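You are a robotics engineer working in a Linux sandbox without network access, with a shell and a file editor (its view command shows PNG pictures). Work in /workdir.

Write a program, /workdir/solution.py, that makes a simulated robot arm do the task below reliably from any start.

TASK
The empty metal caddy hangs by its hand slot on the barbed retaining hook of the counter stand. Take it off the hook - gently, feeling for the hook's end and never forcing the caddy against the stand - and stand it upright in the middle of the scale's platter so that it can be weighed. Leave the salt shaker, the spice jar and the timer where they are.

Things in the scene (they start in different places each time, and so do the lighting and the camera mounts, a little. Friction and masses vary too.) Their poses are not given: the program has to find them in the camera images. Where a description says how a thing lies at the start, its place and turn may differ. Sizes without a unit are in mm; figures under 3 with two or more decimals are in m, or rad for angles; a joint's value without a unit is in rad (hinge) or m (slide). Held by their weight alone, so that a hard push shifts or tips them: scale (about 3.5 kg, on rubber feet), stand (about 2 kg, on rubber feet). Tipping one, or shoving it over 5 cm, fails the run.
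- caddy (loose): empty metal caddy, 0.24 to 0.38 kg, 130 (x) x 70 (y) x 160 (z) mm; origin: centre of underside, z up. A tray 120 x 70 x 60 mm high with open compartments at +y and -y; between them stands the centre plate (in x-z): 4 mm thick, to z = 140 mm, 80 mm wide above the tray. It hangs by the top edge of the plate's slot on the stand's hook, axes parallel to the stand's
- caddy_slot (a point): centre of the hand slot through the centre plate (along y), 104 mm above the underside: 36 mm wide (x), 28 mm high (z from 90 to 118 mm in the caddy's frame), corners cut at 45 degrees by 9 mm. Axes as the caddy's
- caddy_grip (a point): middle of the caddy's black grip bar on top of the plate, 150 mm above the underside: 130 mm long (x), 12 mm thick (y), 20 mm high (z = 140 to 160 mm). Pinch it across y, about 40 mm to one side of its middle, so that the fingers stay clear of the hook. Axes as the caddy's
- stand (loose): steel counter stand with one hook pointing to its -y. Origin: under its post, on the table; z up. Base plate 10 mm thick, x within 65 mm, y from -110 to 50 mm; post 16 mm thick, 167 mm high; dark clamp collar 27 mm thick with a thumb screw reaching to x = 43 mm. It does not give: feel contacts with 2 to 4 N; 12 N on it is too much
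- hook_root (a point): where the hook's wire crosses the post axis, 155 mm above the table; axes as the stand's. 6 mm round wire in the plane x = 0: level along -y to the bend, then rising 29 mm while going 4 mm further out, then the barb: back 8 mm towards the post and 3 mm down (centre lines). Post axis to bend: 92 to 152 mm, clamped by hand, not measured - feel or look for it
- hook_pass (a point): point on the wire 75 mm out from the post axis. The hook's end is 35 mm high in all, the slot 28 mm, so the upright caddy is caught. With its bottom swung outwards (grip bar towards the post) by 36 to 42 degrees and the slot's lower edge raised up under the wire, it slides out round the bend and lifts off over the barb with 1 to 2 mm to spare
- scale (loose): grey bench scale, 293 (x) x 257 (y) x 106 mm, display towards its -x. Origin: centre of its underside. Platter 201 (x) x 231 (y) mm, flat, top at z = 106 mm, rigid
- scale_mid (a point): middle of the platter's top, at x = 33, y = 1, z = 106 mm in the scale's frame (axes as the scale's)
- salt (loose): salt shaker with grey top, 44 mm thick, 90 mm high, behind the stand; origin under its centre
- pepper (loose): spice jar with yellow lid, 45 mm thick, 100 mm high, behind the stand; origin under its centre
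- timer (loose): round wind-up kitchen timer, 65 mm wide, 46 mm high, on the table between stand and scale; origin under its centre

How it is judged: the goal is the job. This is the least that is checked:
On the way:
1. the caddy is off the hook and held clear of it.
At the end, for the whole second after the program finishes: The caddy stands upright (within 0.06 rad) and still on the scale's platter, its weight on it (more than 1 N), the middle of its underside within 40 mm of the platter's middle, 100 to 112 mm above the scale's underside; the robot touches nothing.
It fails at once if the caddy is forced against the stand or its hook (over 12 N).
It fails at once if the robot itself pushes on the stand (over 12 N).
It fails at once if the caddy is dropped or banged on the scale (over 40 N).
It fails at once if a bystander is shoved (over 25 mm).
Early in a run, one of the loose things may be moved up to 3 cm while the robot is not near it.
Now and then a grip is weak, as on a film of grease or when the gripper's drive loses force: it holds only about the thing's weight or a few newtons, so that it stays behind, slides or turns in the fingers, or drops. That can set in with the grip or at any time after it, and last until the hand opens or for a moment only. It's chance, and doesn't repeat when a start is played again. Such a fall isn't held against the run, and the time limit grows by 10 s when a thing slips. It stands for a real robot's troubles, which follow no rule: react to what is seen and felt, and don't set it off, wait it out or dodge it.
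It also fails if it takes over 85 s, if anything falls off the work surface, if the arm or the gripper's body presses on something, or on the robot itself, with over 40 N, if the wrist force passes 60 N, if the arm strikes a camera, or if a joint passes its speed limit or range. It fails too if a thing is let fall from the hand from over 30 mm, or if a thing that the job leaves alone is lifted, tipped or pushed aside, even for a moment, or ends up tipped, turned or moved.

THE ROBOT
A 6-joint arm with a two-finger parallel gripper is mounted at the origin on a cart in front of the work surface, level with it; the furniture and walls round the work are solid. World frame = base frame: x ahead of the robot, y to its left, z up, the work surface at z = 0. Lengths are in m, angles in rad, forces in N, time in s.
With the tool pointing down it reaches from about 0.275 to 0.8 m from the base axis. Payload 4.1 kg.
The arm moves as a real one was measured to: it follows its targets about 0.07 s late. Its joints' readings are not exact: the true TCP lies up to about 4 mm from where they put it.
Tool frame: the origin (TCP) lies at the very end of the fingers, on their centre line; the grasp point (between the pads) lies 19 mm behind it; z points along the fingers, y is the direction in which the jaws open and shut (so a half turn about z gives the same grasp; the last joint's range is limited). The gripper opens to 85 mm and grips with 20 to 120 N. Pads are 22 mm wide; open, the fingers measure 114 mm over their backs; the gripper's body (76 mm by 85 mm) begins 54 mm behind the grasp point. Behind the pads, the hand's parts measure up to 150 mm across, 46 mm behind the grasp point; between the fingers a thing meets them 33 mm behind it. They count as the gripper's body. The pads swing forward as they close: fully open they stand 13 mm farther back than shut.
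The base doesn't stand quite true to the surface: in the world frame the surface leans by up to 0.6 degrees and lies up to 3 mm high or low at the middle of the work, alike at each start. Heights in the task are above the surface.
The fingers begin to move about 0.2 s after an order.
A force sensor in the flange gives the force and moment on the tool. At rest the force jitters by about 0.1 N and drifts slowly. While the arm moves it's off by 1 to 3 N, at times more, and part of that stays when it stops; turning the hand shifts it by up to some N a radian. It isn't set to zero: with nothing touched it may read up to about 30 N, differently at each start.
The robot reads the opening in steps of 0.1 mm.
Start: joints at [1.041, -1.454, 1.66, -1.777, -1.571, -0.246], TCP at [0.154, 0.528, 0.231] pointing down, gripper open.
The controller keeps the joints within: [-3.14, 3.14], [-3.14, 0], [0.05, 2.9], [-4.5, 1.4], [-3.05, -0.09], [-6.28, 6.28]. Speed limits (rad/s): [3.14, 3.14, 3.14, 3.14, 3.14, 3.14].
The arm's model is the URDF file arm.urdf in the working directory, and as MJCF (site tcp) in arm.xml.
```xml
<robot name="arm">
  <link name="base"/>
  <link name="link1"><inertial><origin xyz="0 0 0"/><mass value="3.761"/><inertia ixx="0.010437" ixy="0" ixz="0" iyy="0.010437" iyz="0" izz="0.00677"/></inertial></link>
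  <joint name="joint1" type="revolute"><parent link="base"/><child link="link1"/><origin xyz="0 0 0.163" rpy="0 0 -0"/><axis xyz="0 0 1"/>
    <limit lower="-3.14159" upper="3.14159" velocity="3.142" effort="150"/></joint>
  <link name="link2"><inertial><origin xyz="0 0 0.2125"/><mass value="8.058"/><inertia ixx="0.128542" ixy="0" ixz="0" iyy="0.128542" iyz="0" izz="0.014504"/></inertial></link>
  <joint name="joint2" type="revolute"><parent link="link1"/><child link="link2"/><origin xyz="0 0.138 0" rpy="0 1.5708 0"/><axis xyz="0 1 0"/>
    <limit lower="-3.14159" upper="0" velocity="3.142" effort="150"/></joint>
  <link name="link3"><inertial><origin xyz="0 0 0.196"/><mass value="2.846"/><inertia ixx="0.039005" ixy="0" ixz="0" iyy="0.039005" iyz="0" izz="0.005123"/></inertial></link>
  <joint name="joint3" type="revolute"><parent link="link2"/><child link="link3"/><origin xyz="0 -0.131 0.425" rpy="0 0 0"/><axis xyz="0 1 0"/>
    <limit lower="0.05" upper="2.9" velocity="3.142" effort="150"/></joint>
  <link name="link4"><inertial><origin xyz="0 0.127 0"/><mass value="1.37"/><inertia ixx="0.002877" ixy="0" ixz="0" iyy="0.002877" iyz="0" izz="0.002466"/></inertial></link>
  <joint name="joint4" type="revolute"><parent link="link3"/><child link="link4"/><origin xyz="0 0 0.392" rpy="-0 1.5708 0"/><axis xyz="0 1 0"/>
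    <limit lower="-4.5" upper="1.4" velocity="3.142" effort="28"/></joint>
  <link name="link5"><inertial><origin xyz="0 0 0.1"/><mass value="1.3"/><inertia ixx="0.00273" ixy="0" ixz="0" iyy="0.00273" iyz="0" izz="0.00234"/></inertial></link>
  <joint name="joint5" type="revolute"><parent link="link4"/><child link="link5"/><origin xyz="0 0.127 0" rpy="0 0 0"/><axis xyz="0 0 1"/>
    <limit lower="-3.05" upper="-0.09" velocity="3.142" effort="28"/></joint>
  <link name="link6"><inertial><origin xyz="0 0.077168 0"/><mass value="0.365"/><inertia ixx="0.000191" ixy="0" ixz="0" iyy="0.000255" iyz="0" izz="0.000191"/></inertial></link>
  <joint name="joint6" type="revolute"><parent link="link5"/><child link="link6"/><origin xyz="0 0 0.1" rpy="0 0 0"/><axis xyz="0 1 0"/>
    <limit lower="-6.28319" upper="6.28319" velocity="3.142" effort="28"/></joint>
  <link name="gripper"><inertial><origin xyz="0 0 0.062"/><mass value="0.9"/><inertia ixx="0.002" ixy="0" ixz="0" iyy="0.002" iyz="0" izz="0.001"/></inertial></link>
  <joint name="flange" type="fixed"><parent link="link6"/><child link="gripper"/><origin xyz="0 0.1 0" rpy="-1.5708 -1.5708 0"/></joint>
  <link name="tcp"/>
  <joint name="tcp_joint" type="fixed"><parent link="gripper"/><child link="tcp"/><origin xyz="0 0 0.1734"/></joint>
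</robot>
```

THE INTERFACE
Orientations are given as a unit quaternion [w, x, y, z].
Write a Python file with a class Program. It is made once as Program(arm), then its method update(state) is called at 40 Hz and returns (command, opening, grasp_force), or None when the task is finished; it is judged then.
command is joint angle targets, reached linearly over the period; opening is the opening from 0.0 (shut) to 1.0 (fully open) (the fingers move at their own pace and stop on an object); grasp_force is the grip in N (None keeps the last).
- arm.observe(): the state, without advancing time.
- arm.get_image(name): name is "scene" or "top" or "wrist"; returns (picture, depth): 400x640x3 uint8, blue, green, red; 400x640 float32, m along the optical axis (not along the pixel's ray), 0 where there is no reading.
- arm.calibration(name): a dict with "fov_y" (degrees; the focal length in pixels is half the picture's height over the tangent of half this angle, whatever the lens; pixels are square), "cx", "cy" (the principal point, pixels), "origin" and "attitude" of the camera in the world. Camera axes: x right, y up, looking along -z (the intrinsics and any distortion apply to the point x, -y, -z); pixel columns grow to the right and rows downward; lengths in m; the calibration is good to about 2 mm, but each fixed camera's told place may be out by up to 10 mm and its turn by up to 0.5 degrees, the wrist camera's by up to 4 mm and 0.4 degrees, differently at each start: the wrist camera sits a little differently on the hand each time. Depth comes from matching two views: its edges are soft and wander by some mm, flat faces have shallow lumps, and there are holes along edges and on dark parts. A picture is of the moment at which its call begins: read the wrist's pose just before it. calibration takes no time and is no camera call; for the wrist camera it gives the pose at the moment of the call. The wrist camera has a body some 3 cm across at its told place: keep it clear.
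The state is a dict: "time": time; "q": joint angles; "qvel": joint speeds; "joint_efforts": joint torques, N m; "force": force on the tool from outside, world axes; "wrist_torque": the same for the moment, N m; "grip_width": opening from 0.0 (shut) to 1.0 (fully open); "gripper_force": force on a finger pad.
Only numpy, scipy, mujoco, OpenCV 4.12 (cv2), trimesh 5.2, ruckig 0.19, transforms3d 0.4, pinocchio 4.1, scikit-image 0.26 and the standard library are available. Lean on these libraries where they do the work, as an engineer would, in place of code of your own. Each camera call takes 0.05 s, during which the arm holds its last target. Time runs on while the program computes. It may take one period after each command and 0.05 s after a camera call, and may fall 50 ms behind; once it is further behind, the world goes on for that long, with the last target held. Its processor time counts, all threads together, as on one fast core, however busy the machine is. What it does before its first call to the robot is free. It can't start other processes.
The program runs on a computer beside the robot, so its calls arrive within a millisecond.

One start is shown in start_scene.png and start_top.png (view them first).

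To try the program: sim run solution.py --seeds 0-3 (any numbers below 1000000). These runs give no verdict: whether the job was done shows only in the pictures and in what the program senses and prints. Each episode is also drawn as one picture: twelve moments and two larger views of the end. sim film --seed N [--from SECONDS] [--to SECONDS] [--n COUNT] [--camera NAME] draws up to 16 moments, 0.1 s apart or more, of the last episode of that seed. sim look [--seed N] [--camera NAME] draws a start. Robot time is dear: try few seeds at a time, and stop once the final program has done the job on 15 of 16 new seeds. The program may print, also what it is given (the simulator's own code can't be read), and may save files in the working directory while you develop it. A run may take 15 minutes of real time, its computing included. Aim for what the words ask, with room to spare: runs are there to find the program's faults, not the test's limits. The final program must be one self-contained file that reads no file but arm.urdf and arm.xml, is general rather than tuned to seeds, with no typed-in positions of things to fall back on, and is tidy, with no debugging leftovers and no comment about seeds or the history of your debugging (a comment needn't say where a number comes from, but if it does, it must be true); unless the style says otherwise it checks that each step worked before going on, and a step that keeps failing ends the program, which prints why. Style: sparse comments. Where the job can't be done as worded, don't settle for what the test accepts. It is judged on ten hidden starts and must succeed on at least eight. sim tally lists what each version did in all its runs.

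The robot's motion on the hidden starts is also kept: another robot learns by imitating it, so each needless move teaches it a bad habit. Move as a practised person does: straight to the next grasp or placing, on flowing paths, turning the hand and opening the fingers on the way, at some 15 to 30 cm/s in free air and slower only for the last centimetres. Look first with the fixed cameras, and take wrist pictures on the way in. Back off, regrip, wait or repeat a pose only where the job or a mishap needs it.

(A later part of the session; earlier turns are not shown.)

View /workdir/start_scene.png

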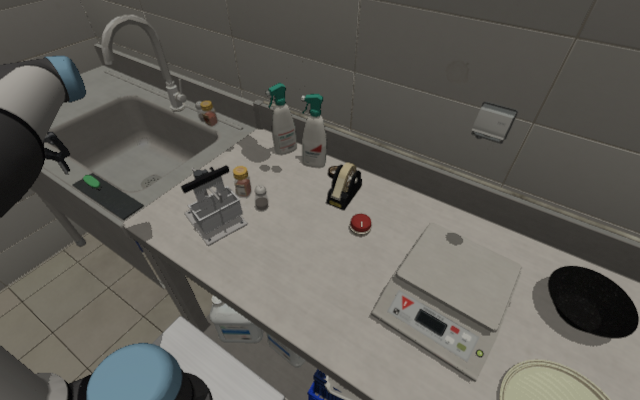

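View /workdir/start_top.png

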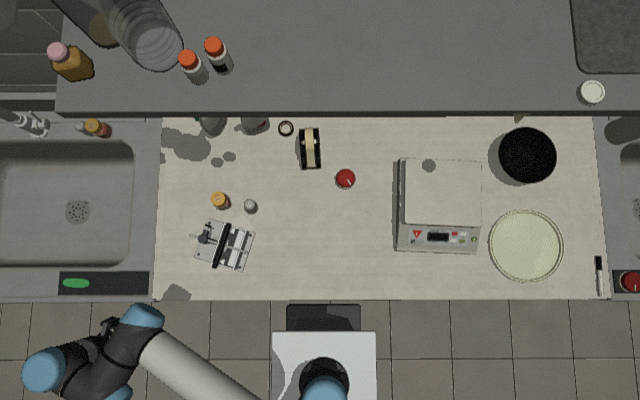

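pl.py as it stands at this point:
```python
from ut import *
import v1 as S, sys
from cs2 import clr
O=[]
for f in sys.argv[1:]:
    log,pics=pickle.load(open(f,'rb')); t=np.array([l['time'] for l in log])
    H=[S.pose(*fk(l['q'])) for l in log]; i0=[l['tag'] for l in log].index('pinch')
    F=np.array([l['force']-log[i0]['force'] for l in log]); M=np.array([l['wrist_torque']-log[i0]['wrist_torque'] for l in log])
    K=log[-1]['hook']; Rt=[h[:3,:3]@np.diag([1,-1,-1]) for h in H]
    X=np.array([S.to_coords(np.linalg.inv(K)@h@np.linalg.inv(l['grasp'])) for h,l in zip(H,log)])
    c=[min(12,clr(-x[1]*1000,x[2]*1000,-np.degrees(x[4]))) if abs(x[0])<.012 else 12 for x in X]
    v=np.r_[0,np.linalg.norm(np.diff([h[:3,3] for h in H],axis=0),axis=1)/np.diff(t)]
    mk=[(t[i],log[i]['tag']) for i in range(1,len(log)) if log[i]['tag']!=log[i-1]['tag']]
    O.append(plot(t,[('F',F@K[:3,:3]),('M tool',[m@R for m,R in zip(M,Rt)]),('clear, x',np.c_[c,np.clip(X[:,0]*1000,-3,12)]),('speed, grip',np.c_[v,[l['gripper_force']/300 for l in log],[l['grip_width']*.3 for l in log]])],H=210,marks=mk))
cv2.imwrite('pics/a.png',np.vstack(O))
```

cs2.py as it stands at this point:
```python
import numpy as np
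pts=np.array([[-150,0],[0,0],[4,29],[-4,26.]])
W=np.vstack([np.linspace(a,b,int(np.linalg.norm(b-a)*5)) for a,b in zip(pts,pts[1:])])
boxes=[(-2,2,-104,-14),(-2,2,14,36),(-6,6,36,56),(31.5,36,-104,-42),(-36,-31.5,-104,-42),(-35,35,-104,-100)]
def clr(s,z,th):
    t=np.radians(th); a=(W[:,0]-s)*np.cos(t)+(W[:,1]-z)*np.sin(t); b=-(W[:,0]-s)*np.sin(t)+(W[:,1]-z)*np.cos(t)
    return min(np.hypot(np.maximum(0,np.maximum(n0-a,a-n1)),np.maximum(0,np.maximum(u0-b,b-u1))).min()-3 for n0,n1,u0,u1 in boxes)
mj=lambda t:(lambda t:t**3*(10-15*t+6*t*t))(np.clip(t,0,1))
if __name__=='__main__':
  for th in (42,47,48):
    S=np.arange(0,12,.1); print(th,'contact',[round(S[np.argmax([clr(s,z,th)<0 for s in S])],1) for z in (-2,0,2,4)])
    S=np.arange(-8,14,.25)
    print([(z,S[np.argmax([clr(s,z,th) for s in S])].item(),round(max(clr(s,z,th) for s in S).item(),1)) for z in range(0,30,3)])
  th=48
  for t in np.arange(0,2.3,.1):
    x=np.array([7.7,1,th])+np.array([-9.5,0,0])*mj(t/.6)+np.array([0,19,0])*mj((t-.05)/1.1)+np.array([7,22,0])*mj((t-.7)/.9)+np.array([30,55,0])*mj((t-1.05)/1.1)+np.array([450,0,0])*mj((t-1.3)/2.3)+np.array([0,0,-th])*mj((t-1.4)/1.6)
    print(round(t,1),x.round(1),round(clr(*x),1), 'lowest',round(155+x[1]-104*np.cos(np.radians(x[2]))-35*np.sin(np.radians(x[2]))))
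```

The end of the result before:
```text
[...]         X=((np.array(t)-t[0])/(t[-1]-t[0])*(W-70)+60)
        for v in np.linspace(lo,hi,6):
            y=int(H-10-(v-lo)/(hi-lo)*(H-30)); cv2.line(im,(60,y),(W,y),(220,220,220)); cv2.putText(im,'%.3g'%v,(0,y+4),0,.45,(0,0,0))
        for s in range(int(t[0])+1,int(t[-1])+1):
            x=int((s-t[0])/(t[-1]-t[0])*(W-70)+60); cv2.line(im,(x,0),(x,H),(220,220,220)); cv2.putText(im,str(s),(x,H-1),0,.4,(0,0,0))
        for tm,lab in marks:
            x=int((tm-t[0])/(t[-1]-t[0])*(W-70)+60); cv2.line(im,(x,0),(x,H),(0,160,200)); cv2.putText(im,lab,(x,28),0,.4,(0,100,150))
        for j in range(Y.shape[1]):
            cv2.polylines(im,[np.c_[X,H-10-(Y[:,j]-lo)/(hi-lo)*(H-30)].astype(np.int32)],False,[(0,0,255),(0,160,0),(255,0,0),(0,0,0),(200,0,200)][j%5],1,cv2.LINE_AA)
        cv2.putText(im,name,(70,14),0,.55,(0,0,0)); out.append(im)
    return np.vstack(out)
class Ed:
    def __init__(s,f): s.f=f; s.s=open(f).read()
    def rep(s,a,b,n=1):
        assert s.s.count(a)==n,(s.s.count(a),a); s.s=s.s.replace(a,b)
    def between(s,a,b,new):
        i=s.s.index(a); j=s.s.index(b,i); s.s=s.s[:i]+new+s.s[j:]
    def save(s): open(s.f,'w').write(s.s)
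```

```bash
cd /workdir && mkdir -p looks && for s in $(seq 14 77); do p=$(sim look --seed $s --camera top | sed 's/picture: //'); cp $p looks/$s.png; done; python3 - <<'E'
import cv2,numpy as np
for k in range(2):
    ims=[]
    for s in range(14+32*k,46+32*k):
        im=cv2.imread(f'looks/{s}.png')[110:320,165:535].copy(); cv2.putText(im,str(s),(3,200),0,.6,(0,0,255),2); ims.append(im)
    cv2.imwrite(f'pics/L{k}.png',np.vstack([np.hstack(ims[i:i+4]) for i in range(0,32,4)]))
E
```

```bash
cd /workdir && cat > rec.py <<'E'
import pickle,sys
u=pickle._Unpickler(open('data/r2821_11583.pkl','rb'))
try: u.load()
except Exception as e: print(repr(e))
st=u.metastack+[u.stack]
for s in st: print(len(s),[ (type(x).__name__, len(x) if hasattr(x,'__len__') else '') for x in s[:3]])
log=st[0][0]; pics=[x for x in st[1] if isinstance(x,tuple) and len(x)==5]
print(len(log),len(pics)); pickle.dump((log,pics),open('data/s11.pkl','wb'))
E
python3 rec.py && python3 pl.py data/s11.pkl
```

```text
EOFError()
2 [('list', 1399), ('list', 0)]
36 [('tuple', 5), ('tuple', 5), ('tuple', 5)]
3 [('str', 5), ('ndarray', 400), ('ndarray', 0)]
5 [('int', ''), ('tuple', 2), ('Float32DType', 0)]
1399 36
```

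View /workdir/pics/L0.png

View /workdir/pics/L1.png

View /workdir/pics/a.png

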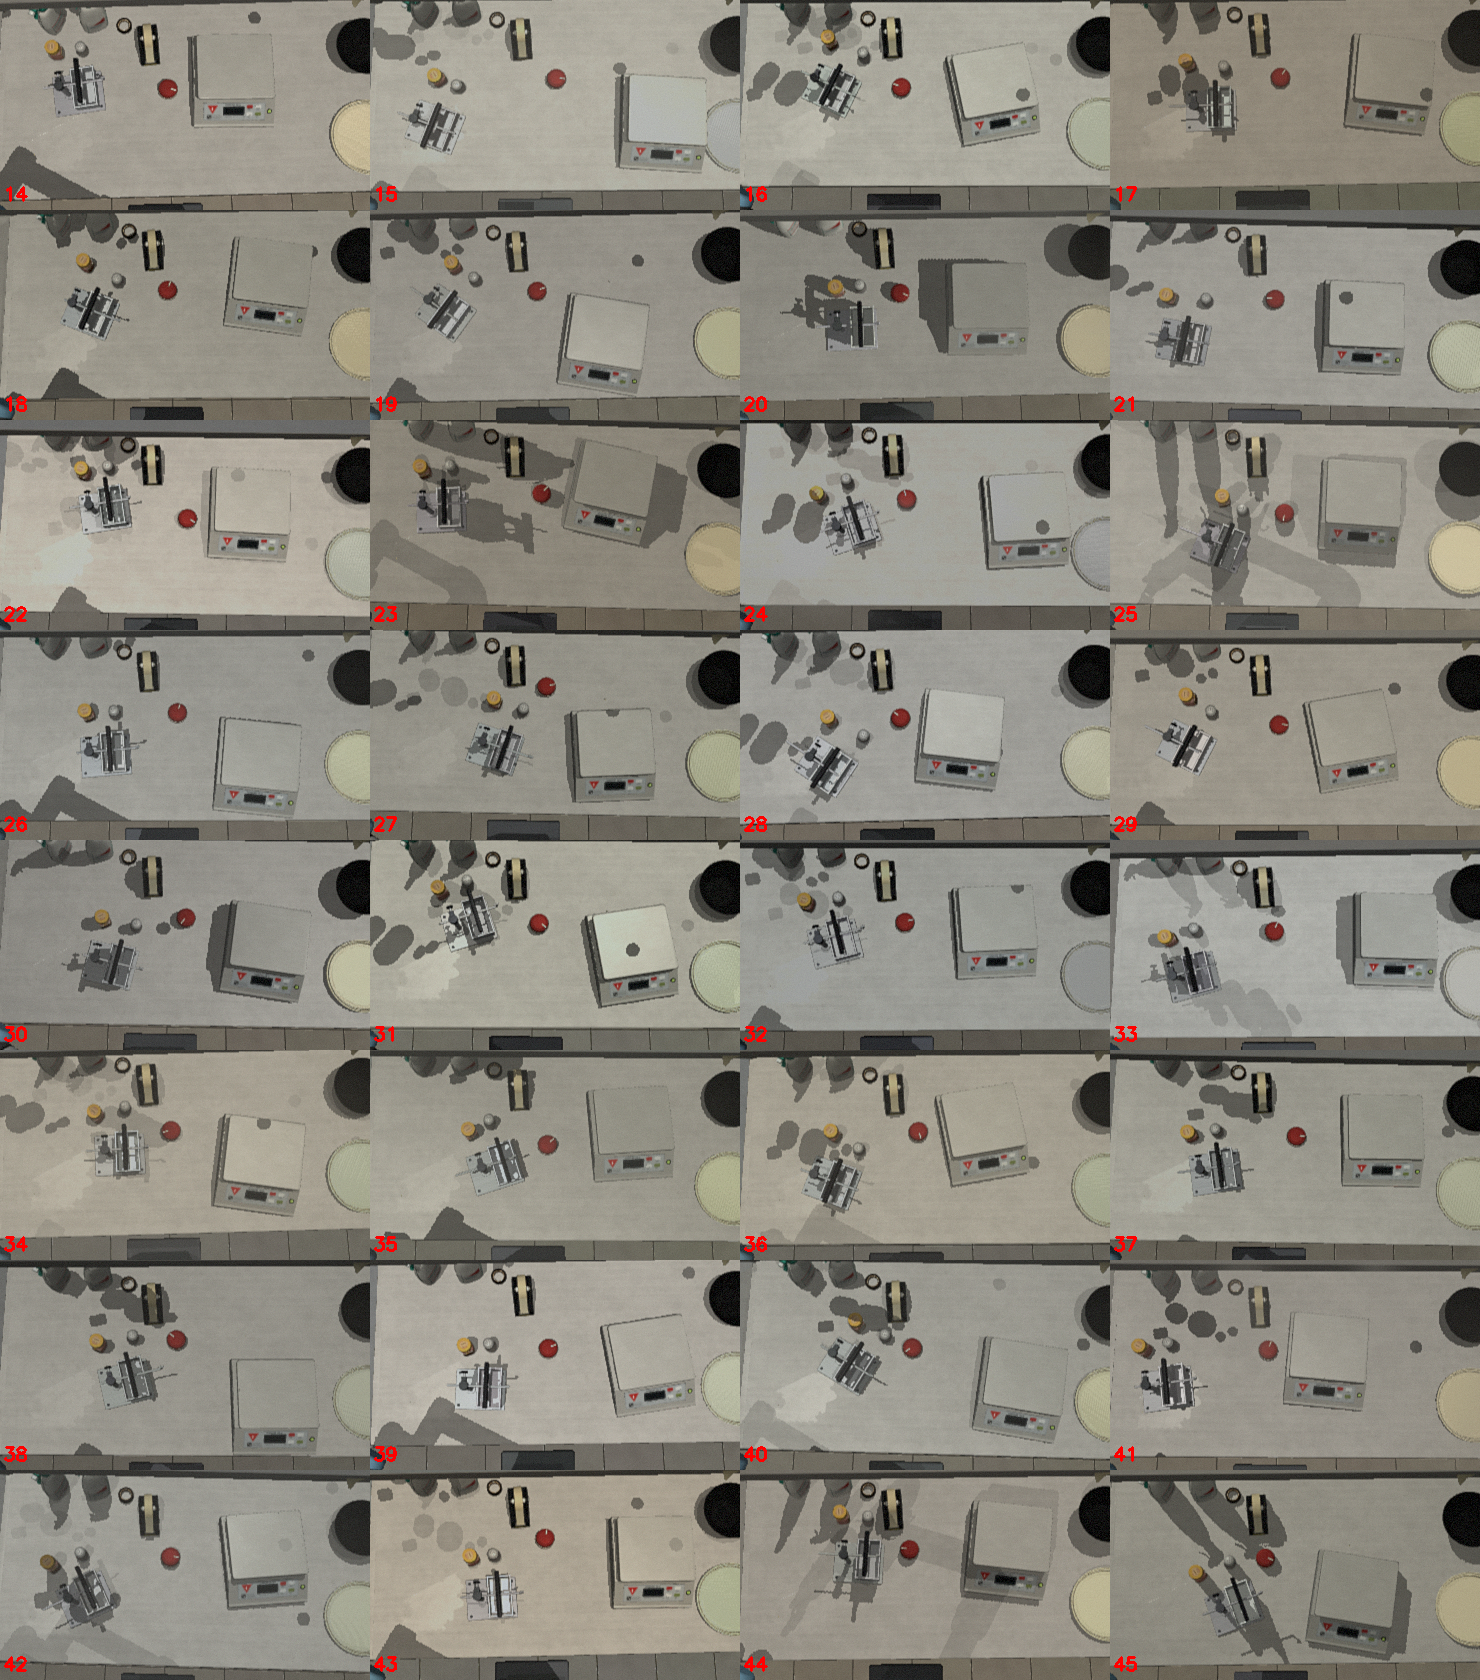

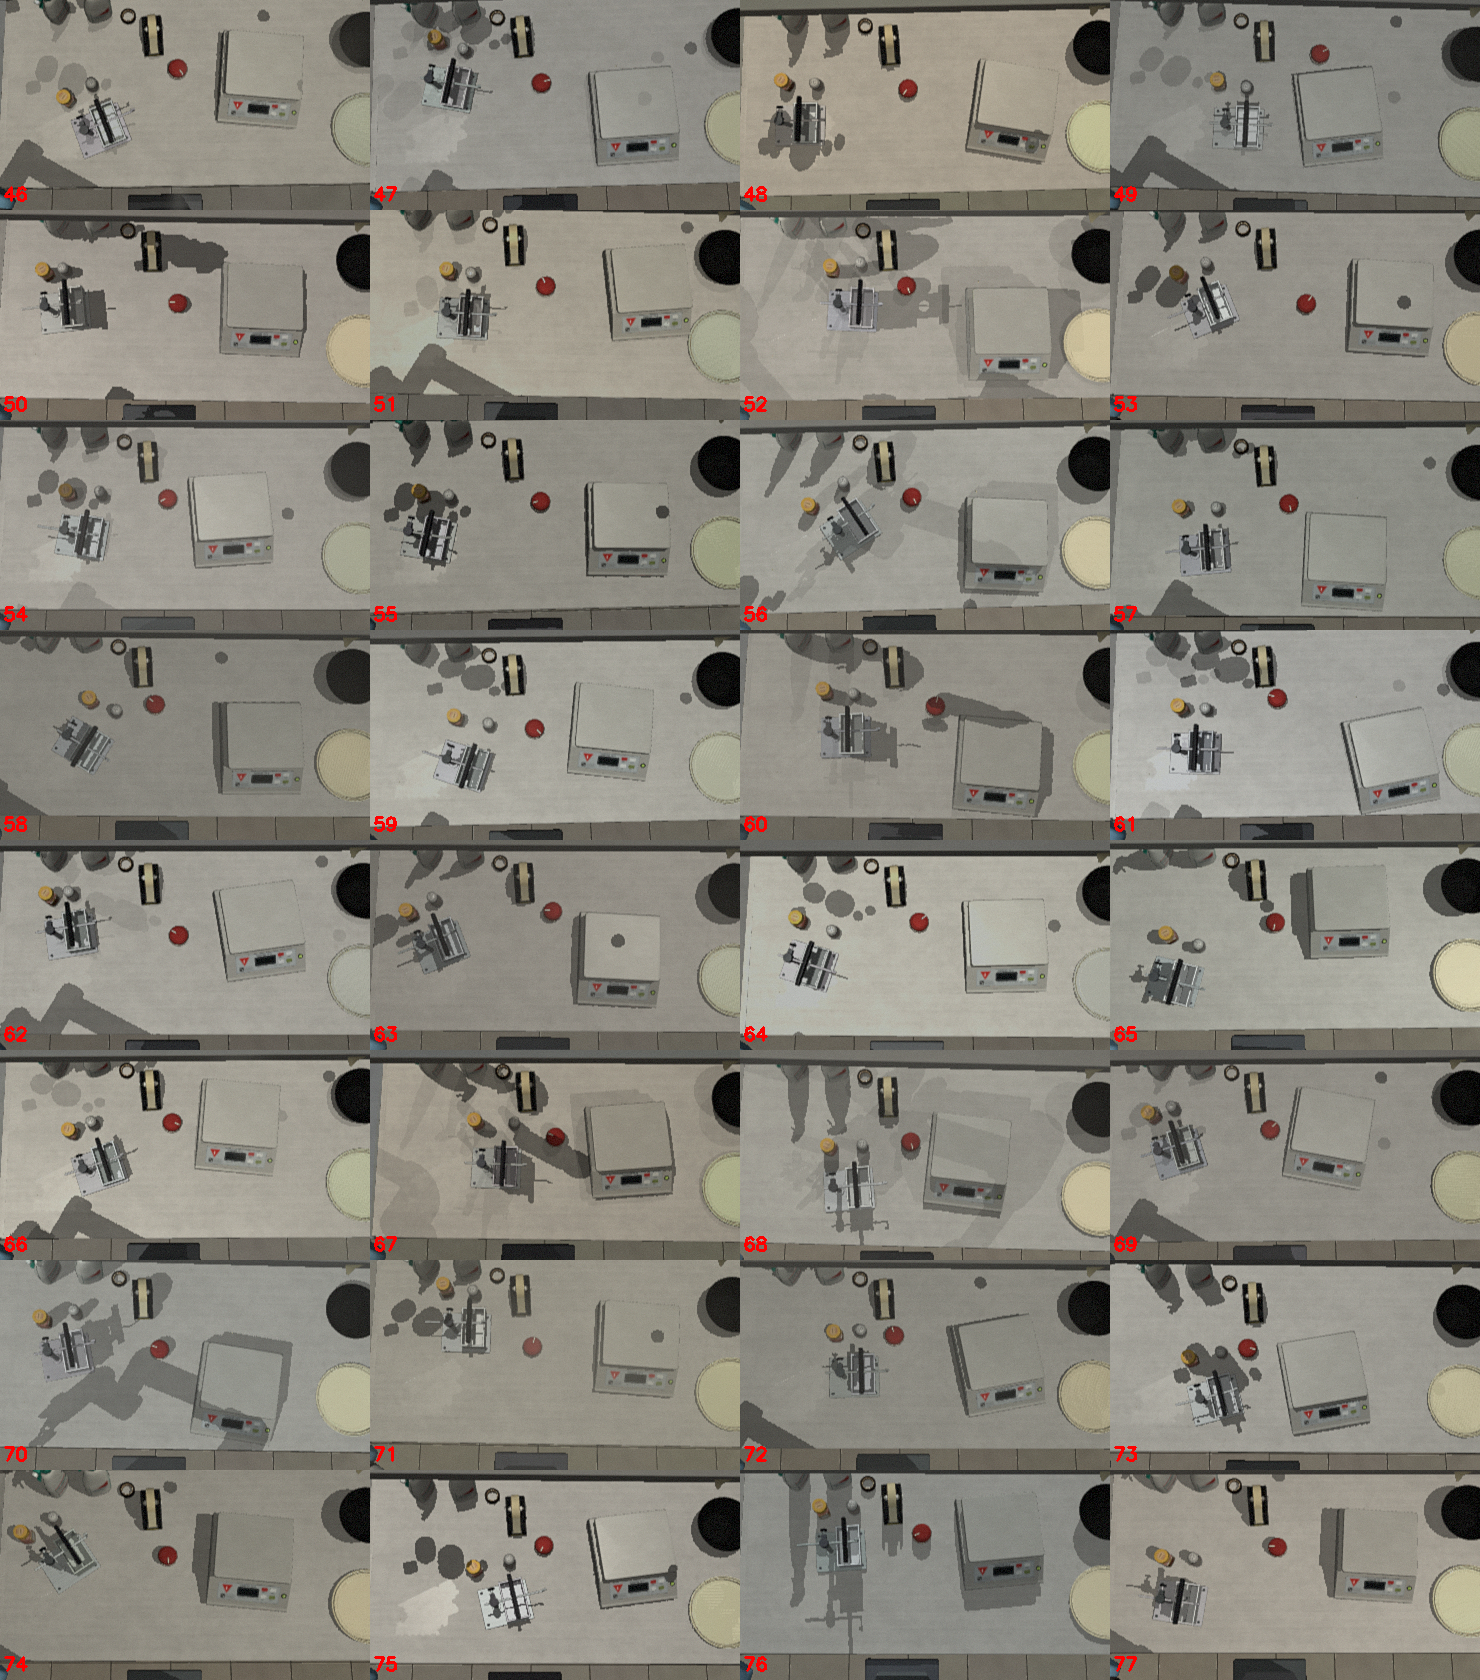

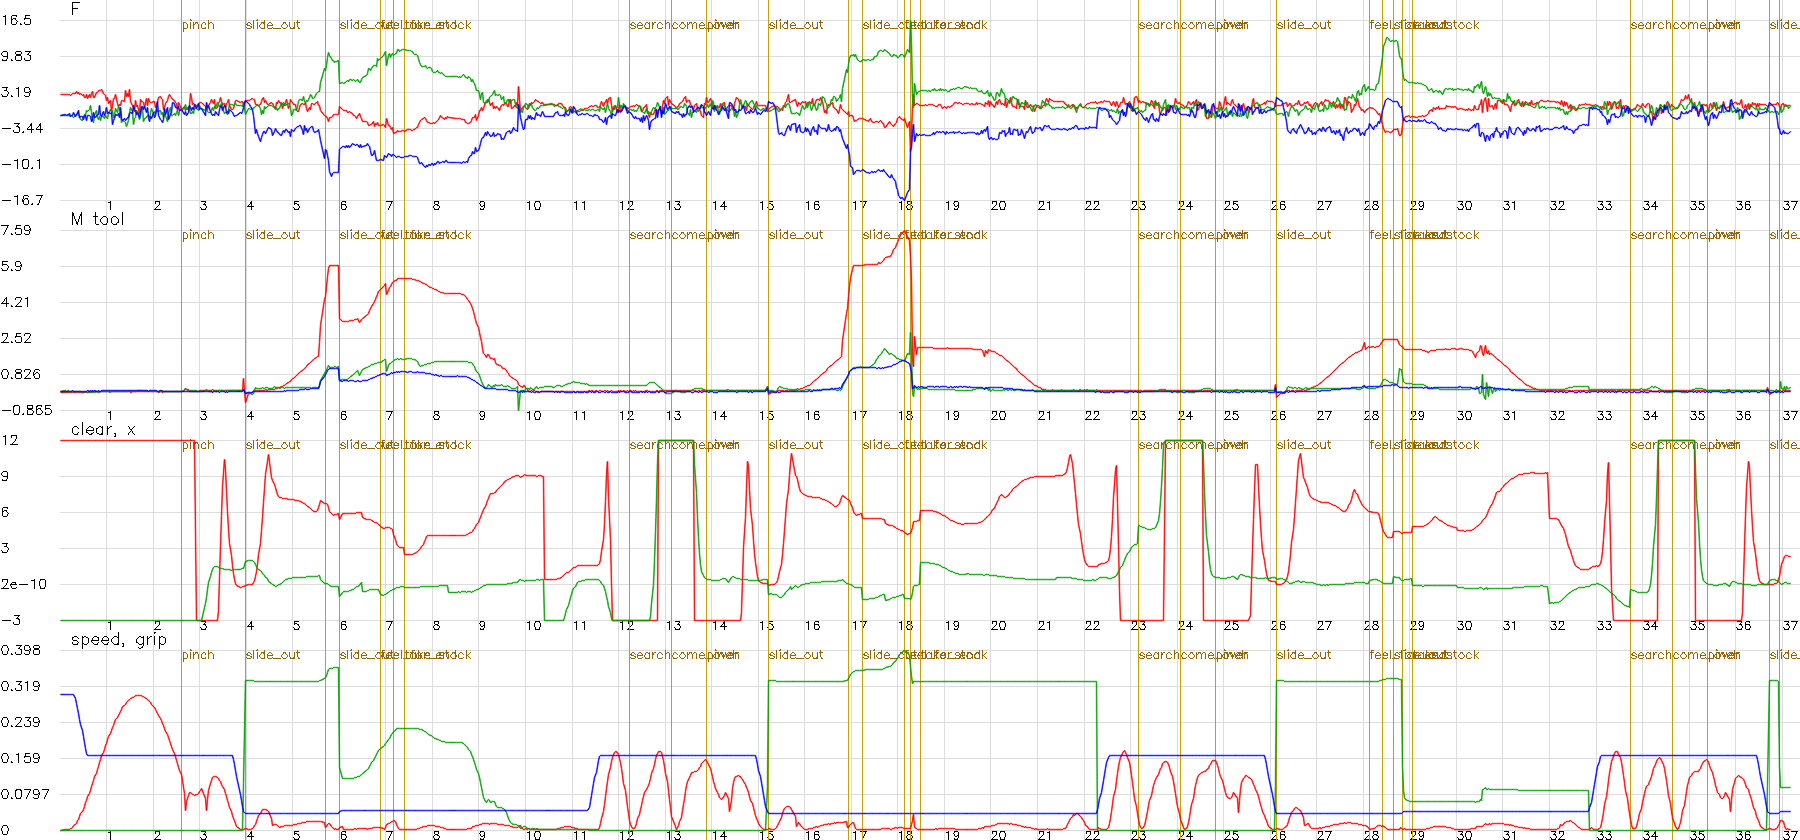

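```bash
cd /workdir && rm -f data/r2821_11583.pkl && cat > peek.py <<'E'


import pickle as _pk, os as _os
_K = Program
class Program(_K):
    def choose_swing(s, view):
        super().choose_swing(view)
        pts = view.points(view.valid, 10**6)
        top = s.fixed_view('top')
        f = '/workdir/data/k%d.pkl' % _os.getpid()
        _pk.dump(dict(hook=s.hook, caddy=s.caddy, platter=s.platter, table=s.table, pts=pts, prev=s.prev, eye=view.eye), open(f, 'wb'))
        print(f, np.degrees(s.swing)); s.stop = True
    stop = False; prev = None; cur = None
    def wrist_view(s):
        v = super().wrist_view(); s.prev, s.cur = s.cur, v.points(v.valid, 10**6); return v
    def update(s, st):
        r = super().update(st)
        return None if s.stop else r
E
cat solution.py peek.py > devK.py; sim run devK.py --seeds 11,49,27,73,31,44,76,71,22,56 | grep -v peaks | grep -v drawn | grep -v printed
```

```bash
cd /workdir && cat > cs3.py <<'E'
from cs2 import *
S=np.arange(-14,16,.25)
print('up  '+' '.join('%11d'%t for t in range(20,56,4)))
for z in range(-2,36,2):
    row=[]
    for th in range(20,56,4):
        c=np.array([clr(s,z,th) for s in S])
        # only placements with the wire through the slot
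        t=np.radians(th); ok=[]
        for s in S:
            a=(W[:,0]-s)*np.cos(t)+(W[:,1]-z)*np.sin(t); b=-(W[:,0]-s)*np.sin(t)+(W[:,1]-z)*np.cos(t)
            m=np.abs(a)<2; ok.append(m.any() and np.all(np.abs(b[m])<14))
        c=np.where(ok,c,-9); row.append('%5.1f@%5.1f'%(c.max(),S[c.argmax()]))
    print('%3d '%z+' '.join(row))
E
python3 cs3.py; sed -n 1,80p mock.py
```

```text
seed 11: ran (4.5 s)
    /workdir/data/k3832.pkl 0.0
seed 49: ran (4.53 s)
    /workdir/data/k3833.pkl 7.0
seed 27: ran (4.63 s)
    /workdir/data/k3834.pkl 0.0
seed 73: ran (4.33 s)
    /workdir/data/k3835.pkl 0.0
seed 31: ran (4.68 s)
    /workdir/data/k3864.pkl -14.0
seed 44: ran (4.73 s)
    /workdir/data/k3872.pkl 0.0
seed 76: ran (4.55 s)
    /workdir/data/k3875.pkl 0.0
seed 71: ran (4.6 s)
    /workdir/data/k3878.pkl 0.0
seed 22: ran (4.65 s)
    /workdir/data/k3896.pkl 0.0
seed 56: ran (4.63 s)
    /workdir/data/k3904.pkl 0.0
10 run
```

```text
up           20          24          28          32          36          40          44          48          52
 -2   7.5@ -7.2   7.0@ -9.0   6.4@-14.0   5.8@ -2.0   5.2@-13.5   4.4@-13.0   3.7@  0.2   2.9@-14.0   2.0@  1.8
  0   9.5@-10.0   9.0@ -8.0   8.4@ -8.0   7.8@ -4.0   7.2@ -2.2   6.4@-10.0   5.7@  0.2   4.9@-11.0   4.0@  1.8
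  2   7.5@ -8.8   7.0@ -6.5   7.0@ -5.0   7.3@ -3.8   7.9@ -2.5   8.2@ -2.0   7.7@ -0.8   6.9@ -3.0   6.0@  1.8
  4   5.5@ -7.8   5.2@ -5.5   5.5@ -4.2   5.9@ -3.2   6.4@ -2.2   7.0@ -1.2   7.8@ -0.5   8.2@ -0.2   8.0@ -0.2
  6   3.5@ -6.0   3.6@ -4.5   3.9@ -3.5   4.5@ -2.8   5.0@ -2.0   5.6@ -1.2   6.4@ -0.5   7.2@  0.0   8.0@  0.5
  8   1.9@ -4.8   2.1@ -3.8   2.5@ -3.0   3.0@ -2.2   3.6@ -1.8   4.4@ -1.2   5.2@ -0.8   6.0@ -0.5   6.8@ -0.2
 10   0.2@ -3.8   0.6@ -3.0   1.0@ -2.5   1.7@ -2.0   2.5@ -1.8   3.3@ -1.5   4.2@ -1.2   5.0@ -1.0   5.8@ -0.8
 12  -1.3@ -3.0  -0.8@ -2.2  -0.1@ -2.0   0.8@ -2.0   1.6@ -2.0   2.6@ -1.8   3.4@ -1.8   4.3@ -1.5   5.0@ -1.2
 14  -1.3@ -1.0  -0.9@ -1.5  -0.1@ -1.8   0.6@ -1.8   1.4@ -1.8   2.2@ -1.8   3.1@ -1.8   3.8@ -1.8   4.5@ -1.5
 16   0.0@  0.5   0.3@ -0.2   0.6@ -0.8   1.0@ -1.2   1.6@ -1.2   2.4@ -1.5   3.0@ -1.5   3.6@ -1.5   4.3@ -1.5
 18   1.3@  2.2   1.5@  1.2   1.7@  0.8   2.0@  0.0   2.3@ -0.2   2.8@ -0.8   3.3@ -1.0   3.8@ -1.2   4.4@ -1.2
 20   2.6@  3.8   2.8@  3.0   2.8@  2.0   3.0@  1.5   3.3@  0.8   3.6@  0.2   3.9@  0.0   4.2@ -0.5   4.6@ -0.8
 22   4.0@  5.2   4.1@  4.5   4.2@  3.8   4.2@  2.8   4.2@  2.0   4.4@  1.5   4.6@  1.0   5.0@  0.5   5.2@  0.2
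 24   5.3@  7.0   5.4@  6.2   5.5@  5.2   5.5@  4.5   5.4@  3.5   5.3@  2.8   5.4@  2.0   5.6@  1.5   5.8@  1.0
 26   5.2@  7.0   6.6@  7.5   6.8@  7.0   6.8@  6.0   6.7@  5.2   6.6@  4.2   6.4@  3.2   6.4@  2.5   6.4@  2.0
 28   4.1@  6.2   5.3@  6.5   6.4@  6.8   7.3@  6.8   8.1@  6.8   7.9@  5.8   7.8@  5.0   7.6@  4.0   7.3@  3.2
 30   3.4@  5.8   4.0@  5.5   4.9@  5.5   5.8@  5.5   6.6@  5.5   7.6@  5.8   8.4@  5.8   8.8@  5.8   8.6@  4.8
 32   2.4@  5.0   3.0@  4.8   3.7@  4.5   4.3@  4.2   5.1@  4.2   5.6@  4.0   6.1@  3.8   6.6@  3.5   6.9@  3.2
 34   1.3@  4.2   1.8@  3.8   2.4@  3.5   2.8@  3.0   3.3@  2.8   3.6@  2.2   3.9@  1.8   4.1@  1.2   4.2@  0.8
"""Home-made mock-up of the scene, for exercising the recovery logic offline."""
import os; os.environ['OPENBLAS_NUM_THREADS']='1'; os.environ['OMP_NUM_THREADS']='1'
import numpy as np, mujoco, sys, re, io, contextlib, cv2, pickle, traceback
from scipy.spatial.transform import Rotation as Rot
from collections import deque
import solution as S
def box(lo,hi,extra=''):
    lo,hi=np.array(lo)/1e3,np.array(hi)/1e3; return '<geom type="box" pos="%f %f %f" size="%f %f %f" %s/>'%(*(lo+hi)/2,*(hi-lo)/2,extra)
def cap(a,b,r,extra='',t='capsule'): return '<geom type="%s" fromto="%f %f %f %f %f %f" size="%f" %s/>'%(t,*np.array(a)/1e3,*np.array(b)/1e3,r/1e3,extra)
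DARK='rgba=".1 .1 .1 1"'
def build(r):
    while 1:
        sx,sy,yaw=r.uniform(.39,.58),r.uniform(.18,.33),np.radians(r.uniform(-25,38)); L=r.uniform(92,152); m=r.uniform(.24,.38)
        if sx+(L+60)/1e3*np.sin(yaw)<.63: break
    px,py,pyaw=r.uniform(.435,.575),r.uniform(-.35,-.22),np.radians(r.uniform(-12,10))
    R=Rot.from_euler('z',yaw); at=lambda x,y,z:R.apply([x,y,z])+[sx,sy,0]
    x=open('/workdir/arm.xml').read(); A='contype="2" conaffinity="1" mass="0" group="3"'; A2='contype="4" conaffinity="1" mass="0" group="3"'; A3='contype="2" conaffinity="5" mass="0" group="3"'
    x=re.sub(r'(<body name="\w+")',r'\1 gravcomp="1"',x)
    G={'joint2':cap((0,0,0),(0,0,425),55,A2)+cap((0,-138,0),(0,10,0),62,A2.replace('conaffinity="1"','conaffinity="0"')),'joint3':cap((0,0,0),(0,0,392),42,A)+cap((0,0,392),(0,60,392),45,A),'joint4':cap((0,127,-15),(0,127,30),45,A3),'joint5':cap((0,-15,100),(0,30,100),45,A3),'joint6':cap((0,60,0),(0,100,0),40,A3,'cylinder')}
    for j,g in G.items(): x=re.sub(r'(<joint name="%s"[^>]*>)'%j,lambda k:k.group(1)+g,x)
    H='contype="2" conaffinity="1" mass="0" '+DARK
    hand='<site name="ft"/>'+box((-38,-42,0),(38,42,70),H)+box((-30,-35,70),(30,35,100),H)+box((-12,-62,70),(12,62,100),H)+box((-15,-20,100),(15,20,121),H)+'<geom type="sphere" pos=".074 .018 .03" size=".017" %s/>'%A
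    for s,n in ((1,'a'),(-1,'b')):
        lo,hi=sorted((0,s*7.5)); l2,h2=sorted((s*6,s*15))
        hand+='<body name="f%s" pos="0 0 .1734" gravcomp="1"><joint name="f%s" type="slide" axis="0 %f -.2925" range="-.001 .04444" armature=".5" damping="60"/><inertial pos="0 0 0" mass=".03" diaginertia="1e-5 1e-5 1e-5"/>'%(n,n,s*.9563)
        hand+=box((-11,lo,-38.5),(11,hi,0),'name="p%s" priority="1" friction=".9" solref=".004 1" solimp=".95 .99 .001" '%n+H)+box((-9,l2,-70),(9,h2,-45),H)+box((-7,l2,-46),(7,h2,-8),H)+'</body>'
    x=x.replace('<site name="tcp" pos="0 0 0.1734"/>','<site name="tcp" pos="0 0 0.1734"/>'+hand)
    w='<geom name="table" type="box" pos=".55 0 -.02" size=".32 .9 .02" rgba=".6 .6 .6 1"/><geom type="box" pos="-.05 0 -.03" size=".2 .16 .02" contype="0" conaffinity="0"/><geom name="wall" type="box" pos=".91 0 .4" size=".02 1 .4"/><geom name="shelf" type="box" pos=".74 0 .69" size=".16 .5 .012" group="3"/>'
    w+='<body name="stand" pos="%f %f 0" euler="0 0 %f">'%(sx,sy,yaw)+box((-65,-110,0),(65,50,10))+cap((0,0,10),(0,0,160),8,'','cylinder')+cap((0,0,143),(0,0,167),13.5,DARK,'cylinder')+cap((0,0,155),(43,0,155),7,DARK,'cylinder')+cap((0,180-L,155),(0,-L,155),3)+cap((0,-L,155),(0,-L-4,184),3)+cap((0,-L-4,184),(0,-L+4,181),3)+'</body>'
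    w+='<body name="scale" pos="%f %f 0" euler="0 0 %f">'%(px,py,pyaw)+box((-100.5,-115.5,90),(100.5,115.5,106))+box((-105,-128,0),(113,128,88))+box((-180,-128,0),(-105,128,35))+'<geom type="box" pos="-.135 0 .04" size=".045 .128 .02" euler="0 -.55 0"/></body>'
    while 1:
        t=np.array([r.uniform(.52,.62),r.uniform(-.08,.08)])
        if t[1]-py>.19 and np.linalg.norm(t-at(0,-L/1e3,0)[:2])>.07: break
    for n,p,rad,h in (('timer',t,32,46),('salt',at(.125,-.07,0),22,90),('pepper',at(.125,.02,0),22,100),('bottle',(.8,.22),40,280),('bottle2',(.8,.34),40,280),('tape',(.715,.045),35,90)):
        w+='<body name="%s" pos="%f %f 0">'%(n,p[0],p[1])+cap((0,0,0),(0,0,h),rad,'','cylinder')+'</body>'
    c=box((-65,-6,140),(65,6,160),DARK)+box((-40,-2,118),(40,2,140))+box((-40,-2,60),(40,2,90))+box((-40,-2,90),(-18,2,118))+box((18,-2,90),(40,2,118))+box((-58,-2,4),(58,2,60))+box((-60,-35,0),(60,35,4))
    for s in (1,-1):
        c+=box((-60,min(32*s,35*s),4),(60,max(32*s,35*s),62))+box((min(57.5*s,60*s),-32,4),(max(57.5*s,60*s),32,62))
        for z in (90,118): c+='<geom type="box" pos="%f 0 %f" size=".00636 .002 .00636" euler="0 .7854 0"/>'%(s*.018,z/1e3)
    w+='<body name="caddy" pos="%f %f %f" euler="0 0 %f"><freejoint/><inertial pos="0 0 %f" mass="%f" diaginertia="%f %f %f"/>'%(*at(0,-r.uniform(.058,.066),.04),yaw,r.uniform(.058,.068),m,m*.0026,m*.0038,m*.002)+c+'</body>'
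    x=x.replace('</worldbody>',w+'</worldbody>')
    x=x.replace('<worldbody>','<option timestep=".001" integrator="implicitfast" cone="elliptic" impratio="10" noslip_iterations="2"/><default><geom friction="%f" solref=".015 1" rgba=".55 .55 .55 1"/></default><worldbody>'%r.uniform(.3,.6))
    act=''.join('<position joint="joint%d" kp="%f" kv="%f"/>'%(i+1,k,k*.035) for i,k in enumerate((3000,3000,2500,300,300,200)))+'<motor joint="fa"/><motor joint="fb"/>'
    x=x.replace('</mujoco>','<equality><joint joint1="fa" joint2="fb" solref=".004 1"/></equality><actuator>'+act+'</actuator><sensor><force site="ft"/><torque site="ft"/></sensor></mujoco>')
    return mujoco.MjModel.from_xml_string(x),m,np.array([px,py,.106])
CAL={'scene':(60.07,[.003,-.368,.786],[.8113,.3391,-.1718,-.4441]),'top':(48.26,[.336,.03,1.428],[.7045,.059,-.0646,-.7042])}
WR=np.array([[0,-.9564,-.2921],[1,0,0],[0,-.2921,.9564]])
class Sim:
    def __init__(s,seed,slip=None):
        s.r=r=np.random.default_rng(seed); s.m,s.mass,s.plat=build(r); s.d=mujoco.MjData(s.m); s.slip=slip; s.slipped=False; s.tg=None; s.weak=False; s.over=False
        s.q=np.array([1.041,-1.454,1.66,-1.777,-1.571,-.246]); s.d.qpos[:6]=s.q; s.d.qpos[6:8]=.04444; s.op=deque([1.]*200,200); s.qs=deque([s.q]*35,35); s.o=1.; s.w=.04444; s.F=100; s.Fs=deque([100]*200,200)
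        s.cerr=r.uniform(-.003,.003,3); s.ferr={n:r.uniform(-.008,.008,3) for n in CAL}; s.bias=r.normal(0,8,6)*[1,1,1,.04,.04,.04]; s.nz=np.zeros(6); s.ns=r.uniform(.7,1.5)
        s.peak={}; s.hist={}; s.pads=[s.m.geom('pa').id,s.m.geom('pb').id]; s.gf=0; s.W=deque(maxlen=10); s.names=[s.m.body(b).name if b else s.m.geom(g).name for g,b in enumerate(s.m.geom_bodyid)]; s.frames=[]; s.qmax=0
        s.step(s.q,.05)
    def step(s,q,T):
        n=int(round(T*1000)); q0=s.q; m,d=s.m,s.d; f=np.zeros(6)
        for i in range(n):
            s.qs.append(q0+(q-q0)*(i+1)/n); d.ctrl[:6]=s.qs[0]; s.op.append(s.o); tgt=s.op[0]*.04444-(.003 if s.op[0]==0 else 0)
            s.w+=np.clip(tgt-s.w,-7e-5,7e-5); s.Fs.append(s.F); F=s.Fs[0]
            if s.tg is None and s.gf>20: s.tg=d.time
            if s.slip and s.tg is not None and not s.over:
                kind,t0,dur,hold=s.slip
                if kind=='lay' and d.time-s.tg>t0:
                    s.over=True; r=s.r; Rq=Rot.from_euler('ZXY',[r.uniform(-3.14,3.14),*[(0,0),(1.57,0),(0,1.57)][dur]]); c=d.body('caddy').xpos; a=m.joint(m.body('caddy').jntadr[0]).qposadr[0]
                    for _ in range(200):
                        on=r.random()<.25; p=np.r_[s.plat[:2]+r.uniform(-.03,.03,2),.106] if on else np.r_[r.uniform(.36,.6),r.uniform(-.1,.15),0]
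                        d.qpos[a:a+3]=p+[0,0,[.081,.037,.067][dur]]-Rq.apply([0,0,.08]); d.qpos[a+3:a+7]=np.roll(Rq.as_quat(),1); mujoco.mj_forward(m,d)
                        if not any('caddy' in(s.names[k.geom1],s.names[k.geom2]) for k in d.contact): break
                    d.qvel[8:]=0
                s.weak=t0<=d.time-s.tg<t0+dur
                if s.op[0]>.2: s.weak=False; s.over=True
                m.geom_friction[s.pads,0]=hold*s.mass*9.81/200 if s.weak and kind=='grease' else .9
                if s.weak and kind=='drive': F=hold*s.mass*9.81/1.8
            d.ctrl[6:8]=np.clip(40000*(s.w-d.qpos[6]),-F*.956,100)
            mujoco.mj_step(m,d); R=d.site('ft').xmat.reshape(3,3); s.W.append(np.r_[-R@d.sensordata[:3]+[0,0,.96*9.81],-R@d.sensordata[3:]])
            if i%5==4:
                tot={}; s.gf=0
                for k in range(d.ncon):
                    c=d.contact[k]; mujoco.mj_contactForce(m,d,k,f); a,b=s.names[c.geom1],s.names[c.geom2]; v=c.frame.reshape(3,3).T@f[:3]
                    if c.geom1 in s.pads or c.geom2 in s.pads: s.gf+=f[0]/2
```

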